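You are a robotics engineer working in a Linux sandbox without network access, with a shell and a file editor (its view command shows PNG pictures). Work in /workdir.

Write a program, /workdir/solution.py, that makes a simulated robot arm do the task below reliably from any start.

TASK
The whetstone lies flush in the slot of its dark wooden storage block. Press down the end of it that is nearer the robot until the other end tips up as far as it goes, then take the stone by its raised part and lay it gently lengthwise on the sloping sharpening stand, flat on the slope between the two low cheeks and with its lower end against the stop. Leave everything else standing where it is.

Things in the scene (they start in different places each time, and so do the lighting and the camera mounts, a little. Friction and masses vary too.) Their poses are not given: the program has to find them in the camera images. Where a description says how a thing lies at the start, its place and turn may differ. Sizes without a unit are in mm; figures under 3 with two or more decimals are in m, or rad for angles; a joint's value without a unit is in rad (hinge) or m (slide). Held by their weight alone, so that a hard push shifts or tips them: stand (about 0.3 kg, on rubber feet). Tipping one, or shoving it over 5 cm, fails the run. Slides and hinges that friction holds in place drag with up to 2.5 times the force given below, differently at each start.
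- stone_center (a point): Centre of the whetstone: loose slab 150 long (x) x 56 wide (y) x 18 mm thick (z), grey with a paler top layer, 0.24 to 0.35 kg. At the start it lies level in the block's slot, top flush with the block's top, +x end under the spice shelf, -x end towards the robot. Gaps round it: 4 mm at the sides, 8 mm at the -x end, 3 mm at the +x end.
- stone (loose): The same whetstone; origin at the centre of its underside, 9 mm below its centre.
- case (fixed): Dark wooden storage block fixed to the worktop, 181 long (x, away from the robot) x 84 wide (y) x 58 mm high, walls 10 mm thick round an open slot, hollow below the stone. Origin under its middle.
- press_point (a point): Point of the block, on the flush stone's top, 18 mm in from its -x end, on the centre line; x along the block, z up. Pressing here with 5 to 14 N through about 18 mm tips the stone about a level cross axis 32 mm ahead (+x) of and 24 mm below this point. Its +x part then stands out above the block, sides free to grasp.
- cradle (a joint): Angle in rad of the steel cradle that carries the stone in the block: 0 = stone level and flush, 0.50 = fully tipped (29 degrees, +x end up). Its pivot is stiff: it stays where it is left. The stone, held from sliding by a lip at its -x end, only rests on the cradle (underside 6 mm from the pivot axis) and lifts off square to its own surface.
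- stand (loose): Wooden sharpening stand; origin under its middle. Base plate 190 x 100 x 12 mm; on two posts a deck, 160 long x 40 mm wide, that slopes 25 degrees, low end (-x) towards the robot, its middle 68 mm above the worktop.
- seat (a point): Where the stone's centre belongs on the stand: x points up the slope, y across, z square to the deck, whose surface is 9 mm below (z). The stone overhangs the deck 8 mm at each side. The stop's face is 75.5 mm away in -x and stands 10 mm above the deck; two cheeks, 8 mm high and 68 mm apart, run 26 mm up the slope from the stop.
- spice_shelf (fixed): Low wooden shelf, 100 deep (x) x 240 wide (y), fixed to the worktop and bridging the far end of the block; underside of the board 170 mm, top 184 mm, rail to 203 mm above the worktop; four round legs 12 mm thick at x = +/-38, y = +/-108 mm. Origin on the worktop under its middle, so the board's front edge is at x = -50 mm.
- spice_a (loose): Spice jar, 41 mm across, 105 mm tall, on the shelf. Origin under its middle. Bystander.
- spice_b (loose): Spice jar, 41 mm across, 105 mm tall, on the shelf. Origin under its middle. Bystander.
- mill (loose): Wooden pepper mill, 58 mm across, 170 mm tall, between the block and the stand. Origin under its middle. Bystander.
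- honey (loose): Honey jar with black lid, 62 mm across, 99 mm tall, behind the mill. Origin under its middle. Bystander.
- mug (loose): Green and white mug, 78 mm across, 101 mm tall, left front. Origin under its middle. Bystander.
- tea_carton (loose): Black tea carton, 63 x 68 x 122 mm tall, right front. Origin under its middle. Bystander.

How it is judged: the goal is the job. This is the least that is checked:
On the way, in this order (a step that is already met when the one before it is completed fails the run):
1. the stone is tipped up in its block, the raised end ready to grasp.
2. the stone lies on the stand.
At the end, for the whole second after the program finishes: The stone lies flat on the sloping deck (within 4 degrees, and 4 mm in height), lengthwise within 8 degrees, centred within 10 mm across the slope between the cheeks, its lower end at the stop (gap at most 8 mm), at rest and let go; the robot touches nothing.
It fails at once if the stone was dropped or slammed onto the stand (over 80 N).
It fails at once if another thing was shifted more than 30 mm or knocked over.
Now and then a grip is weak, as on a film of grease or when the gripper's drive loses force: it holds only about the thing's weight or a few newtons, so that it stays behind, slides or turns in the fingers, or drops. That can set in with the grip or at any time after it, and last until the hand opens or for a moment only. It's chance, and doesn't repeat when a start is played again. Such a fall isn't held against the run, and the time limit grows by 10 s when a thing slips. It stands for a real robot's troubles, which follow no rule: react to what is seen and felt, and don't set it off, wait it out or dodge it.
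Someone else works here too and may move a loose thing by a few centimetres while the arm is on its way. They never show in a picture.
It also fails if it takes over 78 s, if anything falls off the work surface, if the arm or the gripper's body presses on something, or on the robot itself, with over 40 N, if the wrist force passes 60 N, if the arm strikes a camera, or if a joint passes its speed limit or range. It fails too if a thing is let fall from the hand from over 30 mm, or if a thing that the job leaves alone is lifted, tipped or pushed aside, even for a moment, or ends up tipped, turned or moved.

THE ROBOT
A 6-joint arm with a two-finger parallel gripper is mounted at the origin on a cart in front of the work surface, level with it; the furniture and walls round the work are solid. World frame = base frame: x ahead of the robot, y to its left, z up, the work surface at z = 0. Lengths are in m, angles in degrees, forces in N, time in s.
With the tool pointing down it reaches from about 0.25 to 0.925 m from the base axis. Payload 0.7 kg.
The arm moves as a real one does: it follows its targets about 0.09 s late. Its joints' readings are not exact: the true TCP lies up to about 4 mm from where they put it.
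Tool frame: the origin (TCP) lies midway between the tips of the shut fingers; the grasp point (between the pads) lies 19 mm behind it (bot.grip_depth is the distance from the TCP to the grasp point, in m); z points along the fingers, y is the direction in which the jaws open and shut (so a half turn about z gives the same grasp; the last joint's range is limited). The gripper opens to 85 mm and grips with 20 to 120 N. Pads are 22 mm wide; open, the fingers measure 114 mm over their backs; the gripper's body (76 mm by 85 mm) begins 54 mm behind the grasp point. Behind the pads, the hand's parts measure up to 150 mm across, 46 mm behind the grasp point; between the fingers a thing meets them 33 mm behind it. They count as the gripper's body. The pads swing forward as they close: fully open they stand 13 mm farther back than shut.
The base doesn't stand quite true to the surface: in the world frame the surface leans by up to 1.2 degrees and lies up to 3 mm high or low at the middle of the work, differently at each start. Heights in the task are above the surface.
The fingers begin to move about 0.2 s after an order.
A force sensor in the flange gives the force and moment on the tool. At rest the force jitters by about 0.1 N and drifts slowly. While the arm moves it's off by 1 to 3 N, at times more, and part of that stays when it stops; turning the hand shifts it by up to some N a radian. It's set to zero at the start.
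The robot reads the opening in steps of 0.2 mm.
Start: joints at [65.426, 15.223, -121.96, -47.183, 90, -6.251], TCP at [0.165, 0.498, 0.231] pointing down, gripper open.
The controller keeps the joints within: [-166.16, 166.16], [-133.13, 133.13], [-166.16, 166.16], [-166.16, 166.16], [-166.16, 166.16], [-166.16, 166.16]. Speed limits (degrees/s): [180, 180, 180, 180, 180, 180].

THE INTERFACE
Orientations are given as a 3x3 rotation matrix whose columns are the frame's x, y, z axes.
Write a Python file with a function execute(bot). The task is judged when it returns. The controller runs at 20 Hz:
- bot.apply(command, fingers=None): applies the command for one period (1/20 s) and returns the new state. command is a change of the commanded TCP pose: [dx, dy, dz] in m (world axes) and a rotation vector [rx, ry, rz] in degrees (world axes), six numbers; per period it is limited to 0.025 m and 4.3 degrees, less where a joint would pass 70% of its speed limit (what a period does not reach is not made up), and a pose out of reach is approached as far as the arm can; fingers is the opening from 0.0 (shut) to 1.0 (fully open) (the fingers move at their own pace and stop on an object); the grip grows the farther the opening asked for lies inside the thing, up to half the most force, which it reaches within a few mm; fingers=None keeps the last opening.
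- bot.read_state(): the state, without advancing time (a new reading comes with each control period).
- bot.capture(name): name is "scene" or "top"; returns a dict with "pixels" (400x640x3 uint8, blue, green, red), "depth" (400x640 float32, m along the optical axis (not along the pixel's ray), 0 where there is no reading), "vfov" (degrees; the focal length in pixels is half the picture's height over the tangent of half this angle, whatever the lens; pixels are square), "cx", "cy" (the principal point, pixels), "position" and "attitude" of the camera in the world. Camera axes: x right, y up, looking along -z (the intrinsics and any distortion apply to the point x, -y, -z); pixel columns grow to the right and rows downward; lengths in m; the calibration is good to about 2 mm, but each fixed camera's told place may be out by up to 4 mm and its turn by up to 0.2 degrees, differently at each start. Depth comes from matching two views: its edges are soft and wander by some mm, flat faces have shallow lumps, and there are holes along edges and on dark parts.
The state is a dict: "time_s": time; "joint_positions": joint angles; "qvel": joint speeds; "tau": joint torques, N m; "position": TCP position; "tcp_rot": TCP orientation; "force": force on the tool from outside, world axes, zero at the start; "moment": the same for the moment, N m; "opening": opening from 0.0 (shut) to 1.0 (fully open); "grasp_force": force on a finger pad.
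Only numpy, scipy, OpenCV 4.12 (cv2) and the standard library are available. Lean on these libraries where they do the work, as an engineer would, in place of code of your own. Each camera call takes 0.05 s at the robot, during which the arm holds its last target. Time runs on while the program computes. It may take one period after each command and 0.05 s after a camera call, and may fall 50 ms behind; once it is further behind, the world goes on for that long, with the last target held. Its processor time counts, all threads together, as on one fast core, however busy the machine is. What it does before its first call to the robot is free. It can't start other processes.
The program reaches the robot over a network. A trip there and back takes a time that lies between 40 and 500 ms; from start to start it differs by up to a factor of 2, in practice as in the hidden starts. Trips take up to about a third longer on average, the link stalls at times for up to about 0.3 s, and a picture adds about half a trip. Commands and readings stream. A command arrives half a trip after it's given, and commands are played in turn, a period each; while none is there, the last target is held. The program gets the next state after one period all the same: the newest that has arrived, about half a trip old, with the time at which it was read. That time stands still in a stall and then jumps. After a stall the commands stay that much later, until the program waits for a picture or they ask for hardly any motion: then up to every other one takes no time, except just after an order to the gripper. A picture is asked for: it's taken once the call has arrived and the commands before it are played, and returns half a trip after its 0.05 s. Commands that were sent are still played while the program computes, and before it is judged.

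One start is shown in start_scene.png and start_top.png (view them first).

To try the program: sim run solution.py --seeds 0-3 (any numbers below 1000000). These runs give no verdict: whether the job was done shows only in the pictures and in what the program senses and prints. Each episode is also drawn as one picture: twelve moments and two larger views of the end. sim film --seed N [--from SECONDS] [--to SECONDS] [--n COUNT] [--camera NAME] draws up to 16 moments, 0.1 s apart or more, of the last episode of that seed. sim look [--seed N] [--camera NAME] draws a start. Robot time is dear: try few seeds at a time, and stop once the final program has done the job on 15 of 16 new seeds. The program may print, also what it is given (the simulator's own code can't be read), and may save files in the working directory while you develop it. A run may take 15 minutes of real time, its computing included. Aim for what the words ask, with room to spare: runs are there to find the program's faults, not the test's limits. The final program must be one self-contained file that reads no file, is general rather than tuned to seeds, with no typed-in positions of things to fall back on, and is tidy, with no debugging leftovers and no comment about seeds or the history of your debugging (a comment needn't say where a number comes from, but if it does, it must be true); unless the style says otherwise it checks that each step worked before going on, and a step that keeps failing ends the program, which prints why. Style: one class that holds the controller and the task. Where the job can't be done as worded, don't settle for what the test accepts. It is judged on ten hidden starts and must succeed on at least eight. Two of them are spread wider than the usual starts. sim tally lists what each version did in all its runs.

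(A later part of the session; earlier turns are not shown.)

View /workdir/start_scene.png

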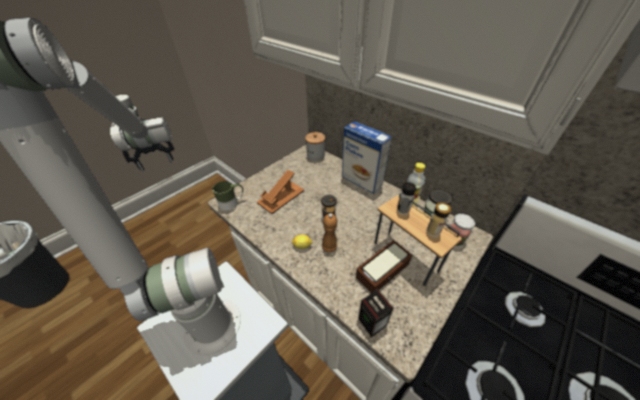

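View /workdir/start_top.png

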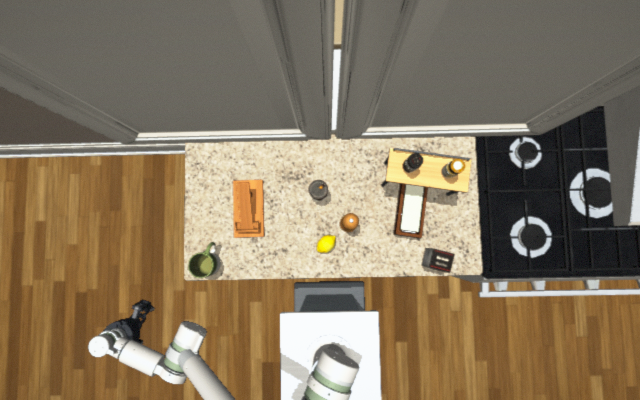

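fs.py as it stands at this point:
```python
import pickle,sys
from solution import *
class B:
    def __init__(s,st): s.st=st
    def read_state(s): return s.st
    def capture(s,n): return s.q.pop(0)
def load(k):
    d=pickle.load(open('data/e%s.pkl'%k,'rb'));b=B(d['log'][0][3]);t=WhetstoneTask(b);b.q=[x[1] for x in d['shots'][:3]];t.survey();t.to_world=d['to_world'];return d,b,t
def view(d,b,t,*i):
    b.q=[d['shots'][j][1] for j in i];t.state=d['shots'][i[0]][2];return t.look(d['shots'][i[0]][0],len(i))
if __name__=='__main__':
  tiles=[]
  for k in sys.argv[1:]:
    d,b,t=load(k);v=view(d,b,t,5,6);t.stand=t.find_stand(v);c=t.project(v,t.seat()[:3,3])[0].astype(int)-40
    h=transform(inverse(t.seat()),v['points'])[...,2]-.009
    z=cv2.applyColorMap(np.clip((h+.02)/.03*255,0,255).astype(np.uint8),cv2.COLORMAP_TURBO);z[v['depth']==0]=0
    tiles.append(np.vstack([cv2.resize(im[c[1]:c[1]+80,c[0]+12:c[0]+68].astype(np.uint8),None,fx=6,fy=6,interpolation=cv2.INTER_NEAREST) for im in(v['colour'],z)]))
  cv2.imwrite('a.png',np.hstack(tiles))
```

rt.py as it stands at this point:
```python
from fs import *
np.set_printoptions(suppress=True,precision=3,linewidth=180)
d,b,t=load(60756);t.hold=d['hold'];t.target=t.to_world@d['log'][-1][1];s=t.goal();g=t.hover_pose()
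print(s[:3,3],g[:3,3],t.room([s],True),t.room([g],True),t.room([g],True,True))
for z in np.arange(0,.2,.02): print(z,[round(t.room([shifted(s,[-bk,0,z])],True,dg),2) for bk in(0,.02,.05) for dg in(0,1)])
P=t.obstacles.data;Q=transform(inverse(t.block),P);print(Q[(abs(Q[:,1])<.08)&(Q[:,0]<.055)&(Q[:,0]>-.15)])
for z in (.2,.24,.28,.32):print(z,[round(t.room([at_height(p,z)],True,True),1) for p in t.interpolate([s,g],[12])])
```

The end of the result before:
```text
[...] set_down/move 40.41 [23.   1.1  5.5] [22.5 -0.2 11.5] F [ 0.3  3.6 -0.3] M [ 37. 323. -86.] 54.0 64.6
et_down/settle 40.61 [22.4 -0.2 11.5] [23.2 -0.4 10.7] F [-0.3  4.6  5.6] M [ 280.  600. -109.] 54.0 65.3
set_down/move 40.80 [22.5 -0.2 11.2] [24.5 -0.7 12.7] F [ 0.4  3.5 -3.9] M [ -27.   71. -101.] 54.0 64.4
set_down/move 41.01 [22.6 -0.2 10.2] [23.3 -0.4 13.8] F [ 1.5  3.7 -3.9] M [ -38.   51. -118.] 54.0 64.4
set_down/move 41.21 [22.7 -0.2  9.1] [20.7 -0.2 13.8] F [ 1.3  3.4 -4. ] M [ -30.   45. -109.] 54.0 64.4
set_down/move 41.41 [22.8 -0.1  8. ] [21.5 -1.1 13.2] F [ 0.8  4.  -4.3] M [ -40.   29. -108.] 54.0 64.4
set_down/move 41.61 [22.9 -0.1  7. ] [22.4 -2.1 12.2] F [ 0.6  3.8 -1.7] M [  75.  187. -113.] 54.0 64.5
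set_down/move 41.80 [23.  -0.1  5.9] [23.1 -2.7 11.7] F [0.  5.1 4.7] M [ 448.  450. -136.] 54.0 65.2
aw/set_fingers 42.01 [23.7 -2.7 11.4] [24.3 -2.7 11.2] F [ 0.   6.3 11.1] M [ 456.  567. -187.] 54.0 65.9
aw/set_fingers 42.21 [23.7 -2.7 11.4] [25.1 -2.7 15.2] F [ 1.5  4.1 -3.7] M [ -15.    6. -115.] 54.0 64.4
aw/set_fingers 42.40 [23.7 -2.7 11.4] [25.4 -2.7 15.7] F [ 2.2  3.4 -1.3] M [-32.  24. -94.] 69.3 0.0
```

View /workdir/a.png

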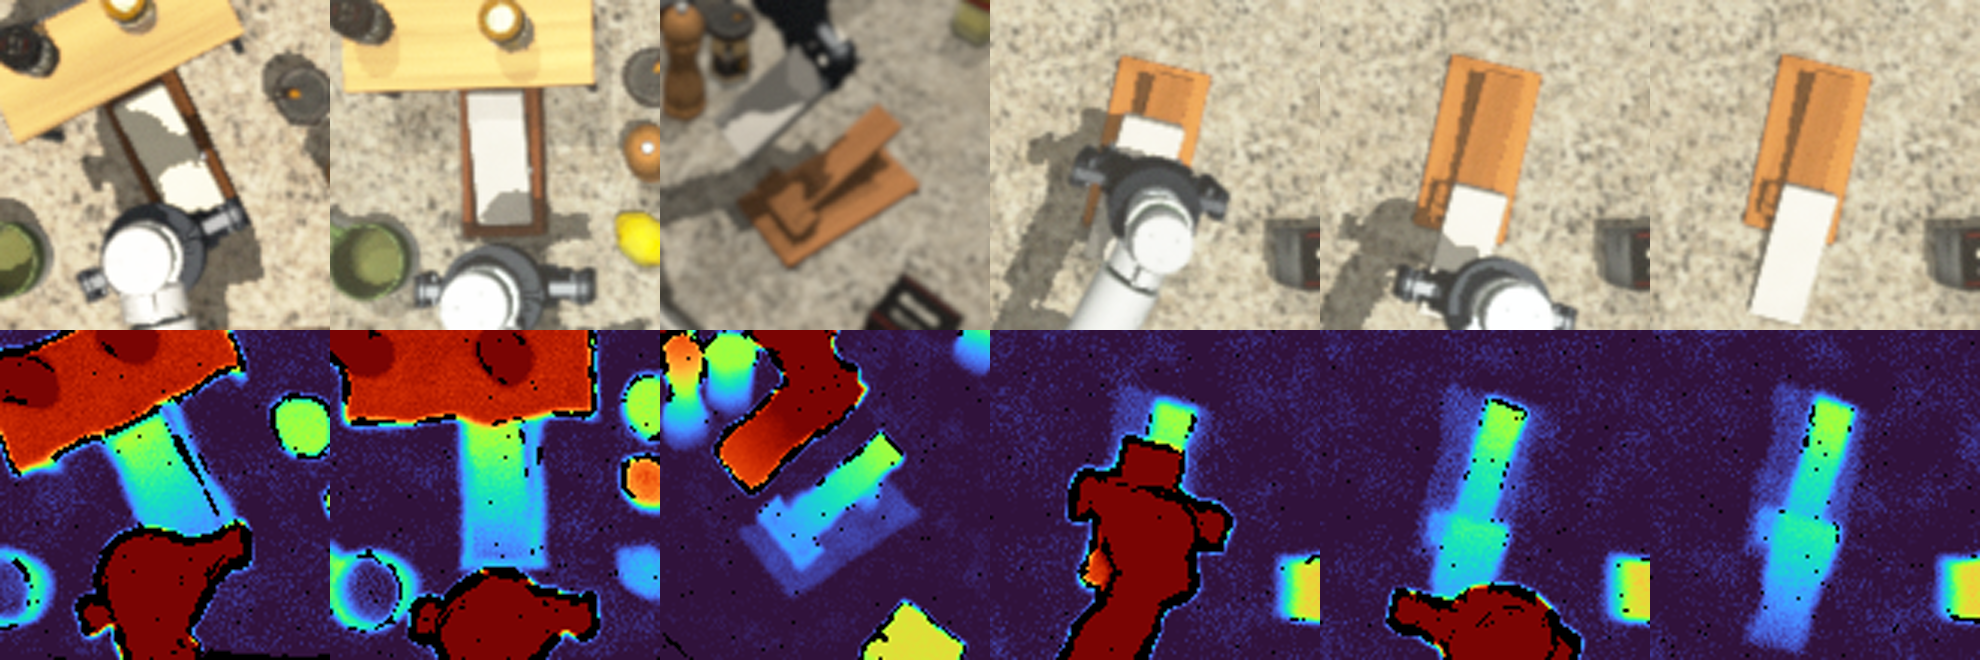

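```bash
cd /workdir; cat > rt.py <<'E'
from fs import *
np.set_printoptions(suppress=True,precision=2,linewidth=180,legacy='1.25')
d,b,t=load(28767);t.hold=d['hold'];t.target=t.to_world@d['log'][-1][1];s=t.goal();st=t.block @ pitch_about(PIVOT, FULL_TIP) @ frame(STONE_IN_BLOCK);g=st@t.hold@frame((0,0,.04))
print(transform(inverse(t.block),[s[:3,3],g[:3,3]])*1e3,[round(t.room([p]),2) for p in t.interpolate([s,g],[8])])
P=t.obstacles.data;Q=transform(inverse(t.block),P);print(Q[(abs(Q[:,1])<.1)&(Q[:,0]<.03)&(Q[:,0]>-.15)&(Q[:,2]>.08)][::4]*1e3)
d,b,t=load(38238);v=view(d,b,t,3,4);P=v['points'];c=v['colour']
o=t.fit_face
def ff(p,r):
    s=o(p,r);print(r.sum(),np.percentile(transform(inverse(t.block),p[r]),[0,1,99,100],axis=0)*1e3,None if s is None else transform(inverse(t.block),s[:3,3])*1e3);return s
t.fit_face=ff;s=t.find_stone(v);print(transform(inverse(t.block),s[:3,3])*1e3)
E
python3 rt.py
cat > t5.py <<'E'
from fs import *
np.set_printoptions(suppress=True,precision=2,linewidth=180,legacy='1.25')
for k,i in((46437,3),(54989,3),(58990,3),(44747,3),(43422,3),(61372,5),(116,3),(35759,3),(26797,3),(17202,3)):
    d,b,t=load(k);S=d['shots'];views=[view(d,b,t,i),view(d,b,t,i+1)];hand=S[i][3];t.hold=S[i][4]
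    top_face = np.array(list(product(np.linspace(-70, 70, 29), (-20, -10, 0, 10, 20), [9]))) * MM
    sides = np.array(list(product(np.linspace(-70, 70, 29), (-28, 28), [0]))) * MM
    points = np.vstack([top_face, sides])
    for v in views:
        r=[]
        for a in range(-12,25,4):
            px,dist=t.project(v,transform(hand@inverse(t.turned_hold(a*DEG)),points));depth = ndimage.map_coordinates(v["depth"], px.T[::-1], order=0)
            r.append((abs(depth - dist) < 7 * MM).sum() - (depth > dist + 14 * MM).sum())
        print(k,r,end='   ')
    print()
E
python3 t5.py
```

```text
[[-64.5  -15.11  78.  ]
 [ 12.2   -0.    99.63]] [0.01, 0.34, 0.63, 0.94, 1.25, 1.57, 1.89, 2.23, 2.57]
[[-96.08 -95.64 149.53]
 [-87.89 -94.64 156.52]
 [-82.91 -97.38  98.65]
 [-82.91 -97.38 122.65]
 [-82.91 -97.38 146.65]
 [-82.36 -94.2   95.82]
 [-82.36 -94.2  143.82]
 [-77.14 -99.09  93.16]
 [-77.14 -99.09 141.16]
 [-76.02 -93.17  91.64]
 [-76.02 -93.17 115.64]
 [-76.02 -93.17 139.64]
 [-76.02 -93.17 163.64]
 [-75.46 -89.75  98.44]
 [-75.46 -89.75 122.44]
 [-75.46 -89.75 146.44]
 [-74.88 -85.94 101.97]
 [-74.88 -85.94 149.97]
 [-73.14 -93.56 102.24]
 [-73.14 -93.56 126.24]
 [-73.14 -93.56 150.24]
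 [-69.68 -90.88  87.05]
 [-69.68 -90.88 111.05]
 [-69.68 -90.88 135.05]
 [-69.68 -90.88 159.05]
 [-65.02 -97.61 121.82]
 [-64.45 -94.67  85.43]
 [-64.45 -94.67 133.43]
 [-62.08 -97.73  93.58]
 [-62.08 -97.73 141.58]]
769 [[-68.28 -29.96  28.51]
 [-64.61 -25.64  36.08]
 [ 64.54  29.58 100.94]
 [ 66.4   31.01 115.05]] [-0.41  4.29 60.79]
[25.79  0.17 74.79]
46437 [21, 27, 26, 48, 32, 31, 21, 13, 11, -2]   46437 [-1, 14, 31, 27, 25, 10, -3, -7, -19, -20]   
54989 [-3, 48, 96, 105, 95, 44, 35, 30, 32, 29]   54989 [14, 29, 37, 42, 42, 26, 15, 3, -1, -10]   
58990 [21, 19, 32, 54, 56, 44, 34, 26, 20, 15]   58990 [-8, 4, 12, 20, 21, 13, 8, -1, -3, -6]   
44747 [-3, 23, 37, 48, 58, 44, 33, 15, 7, -6]   44747 [19, 13, 23, 23, 17, 12, 2, -7, -12, -18]   
43422 [-55, -4, 55, 102, 104, 59, 38, 25, 17, 4]   43422 [21, 23, 15, 10, 9, 4, -2, -9, -12, -11]   
61372 [-92, -82, -60, -14, 32, 82, 81, 59, 43, 38]   61372 [0, 5, 6, 9, 4, 3, 0, -11, -14, -13]   
116 [-12, 40, 82, 112, 97, 46, 31, 17, 14, 10]   116 [8, 15, 16, 27, 22, 8, -2, -6, -7, -8]   
35759 [-2, 16, 32, 50, 55, 40, 36, 10, 9, 5]   35759 [-3, 7, 13, 16, 15, 1, -9, -10, -13, -15]   
26797 [-16, -2, 23, 59, 55, 31, 24, 14, 8, -1]   26797 [-1, 14, 31, 44, 25, -4, -10, -15, -26, -24]   
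17202 [-33, 7, 61, 107, 102, 68, 42, 30, 22, 24]   17202 [28, 37, 42, 47, 36, 27, 12, 11, 1, -9]
```

```bash
cd /workdir; cat > t6.py <<'E'
from fs import *
np.set_printoptions(suppress=True,precision=1,linewidth=180,legacy='1.25')
for k in(46437,54989,58990,44747,28767,61372,38238,43422):
    d=pickle.load(open('data/e%s.pkl'%k,'rb'));L=d['log'];Bi=inverse(d['B'])
    ends=[transform(Bi,L[i-1][2][:3,3])*1e3 for i in range(1,len(L)-1) if L[i][0].endswith('feel_slot/probe/probe') and L[i+1][0]!=L[i][0]]
    print(k,ends[1][1]-ends[2][1],ends[1][2],ends[2][2])
tiles=[]
for k,i in((46437,5),(54989,5),(58990,5),(44747,5),(43422,5),(61372,7),(46437,10)):
    d,b,t=load(k);S=d['shots'];t.stand=t.find_stand(view(d,b,t,i-1));top=view(d,b,t,i)
    blue, green, red = cv2.split(top["colour"]);h=top['points'][...,2]
    wood = (red - blue > 0.22 * (red + green + blue)) & (green < 0.8 * red)
    eye=top['pose'][:3,3];ray=top['points']-eye;flat=eye+ray*((.012-eye[2])/np.minimum(ray[...,2:],-1e-6))
    low=(top['depth']>0)&(h<.022)&(h>-.01)
    out=[]
    for sh in ((0,0),(.015,0),(-.015,0),(0,.015),(0,-.015),(.005,0),(0,.005),(0,-.005)):
        dist=(abs(transform(inverse(t.stand@frame((*sh,0))),flat)[...,:2])-BASE_HALF[:2]).max(-1)
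        out.append(((low&~wood&(dist<-.005)&(h<.008)).sum(),(low&wood&(dist>.005)&(dist<.04)).sum()))
    print(k,out)
E
python3 t6.py
```

```text
46437 40.06587030765449 50.524999867184285 50.50401457833096
54989 40.84908218320293 50.92411703984674 51.35631919038544
58990 39.02835630606664 48.81153512924644 48.99828326299808
44747 37.960738428980456 47.293685204889854 47.545476020038194
28767 40.229092040640566 50.41971525776912 50.511585409752115
61372 40.12544261699949 50.48224291599789 50.50130624928728
38238 38.754672120544676 48.89682499287168 48.67855052673086
43422 39.62267506942224 49.7538304405618 49.55082742159906
46437 [(92, 6), (99, 1), (96, 40), (0, 6), (329, 6), (92, 0), (26, 6), (167, 6)]
54989 [(68, 37), (132, 40), (17, 0), (283, 40), (35, 81), (82, 39), (134, 39), (50, 37)]
58990 [(0, 0), (31, 34), (27, 31), (0, 145), (146, 0), (2, 0), (0, 3), (0, 0)]
44747 [(0, 0), (21, 11), (3, 25), (5, 130), (138, 0), (1, 0), (0, 2), (0, 0)]
43422 [(0, 0), (16, 19), (20, 18), (20, 114), (136, 3), (1, 0), (0, 0), (14, 0)]
61372 [(14, 0), (46, 17), (29, 27), (188, 0), (8, 109), (19, 0), (34, 0), (14, 0)]
46437 [(0, 0), (47, 36), (25, 40), (1, 172), (139, 0), (1, 0), (0, 24), (0, 0)]
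```

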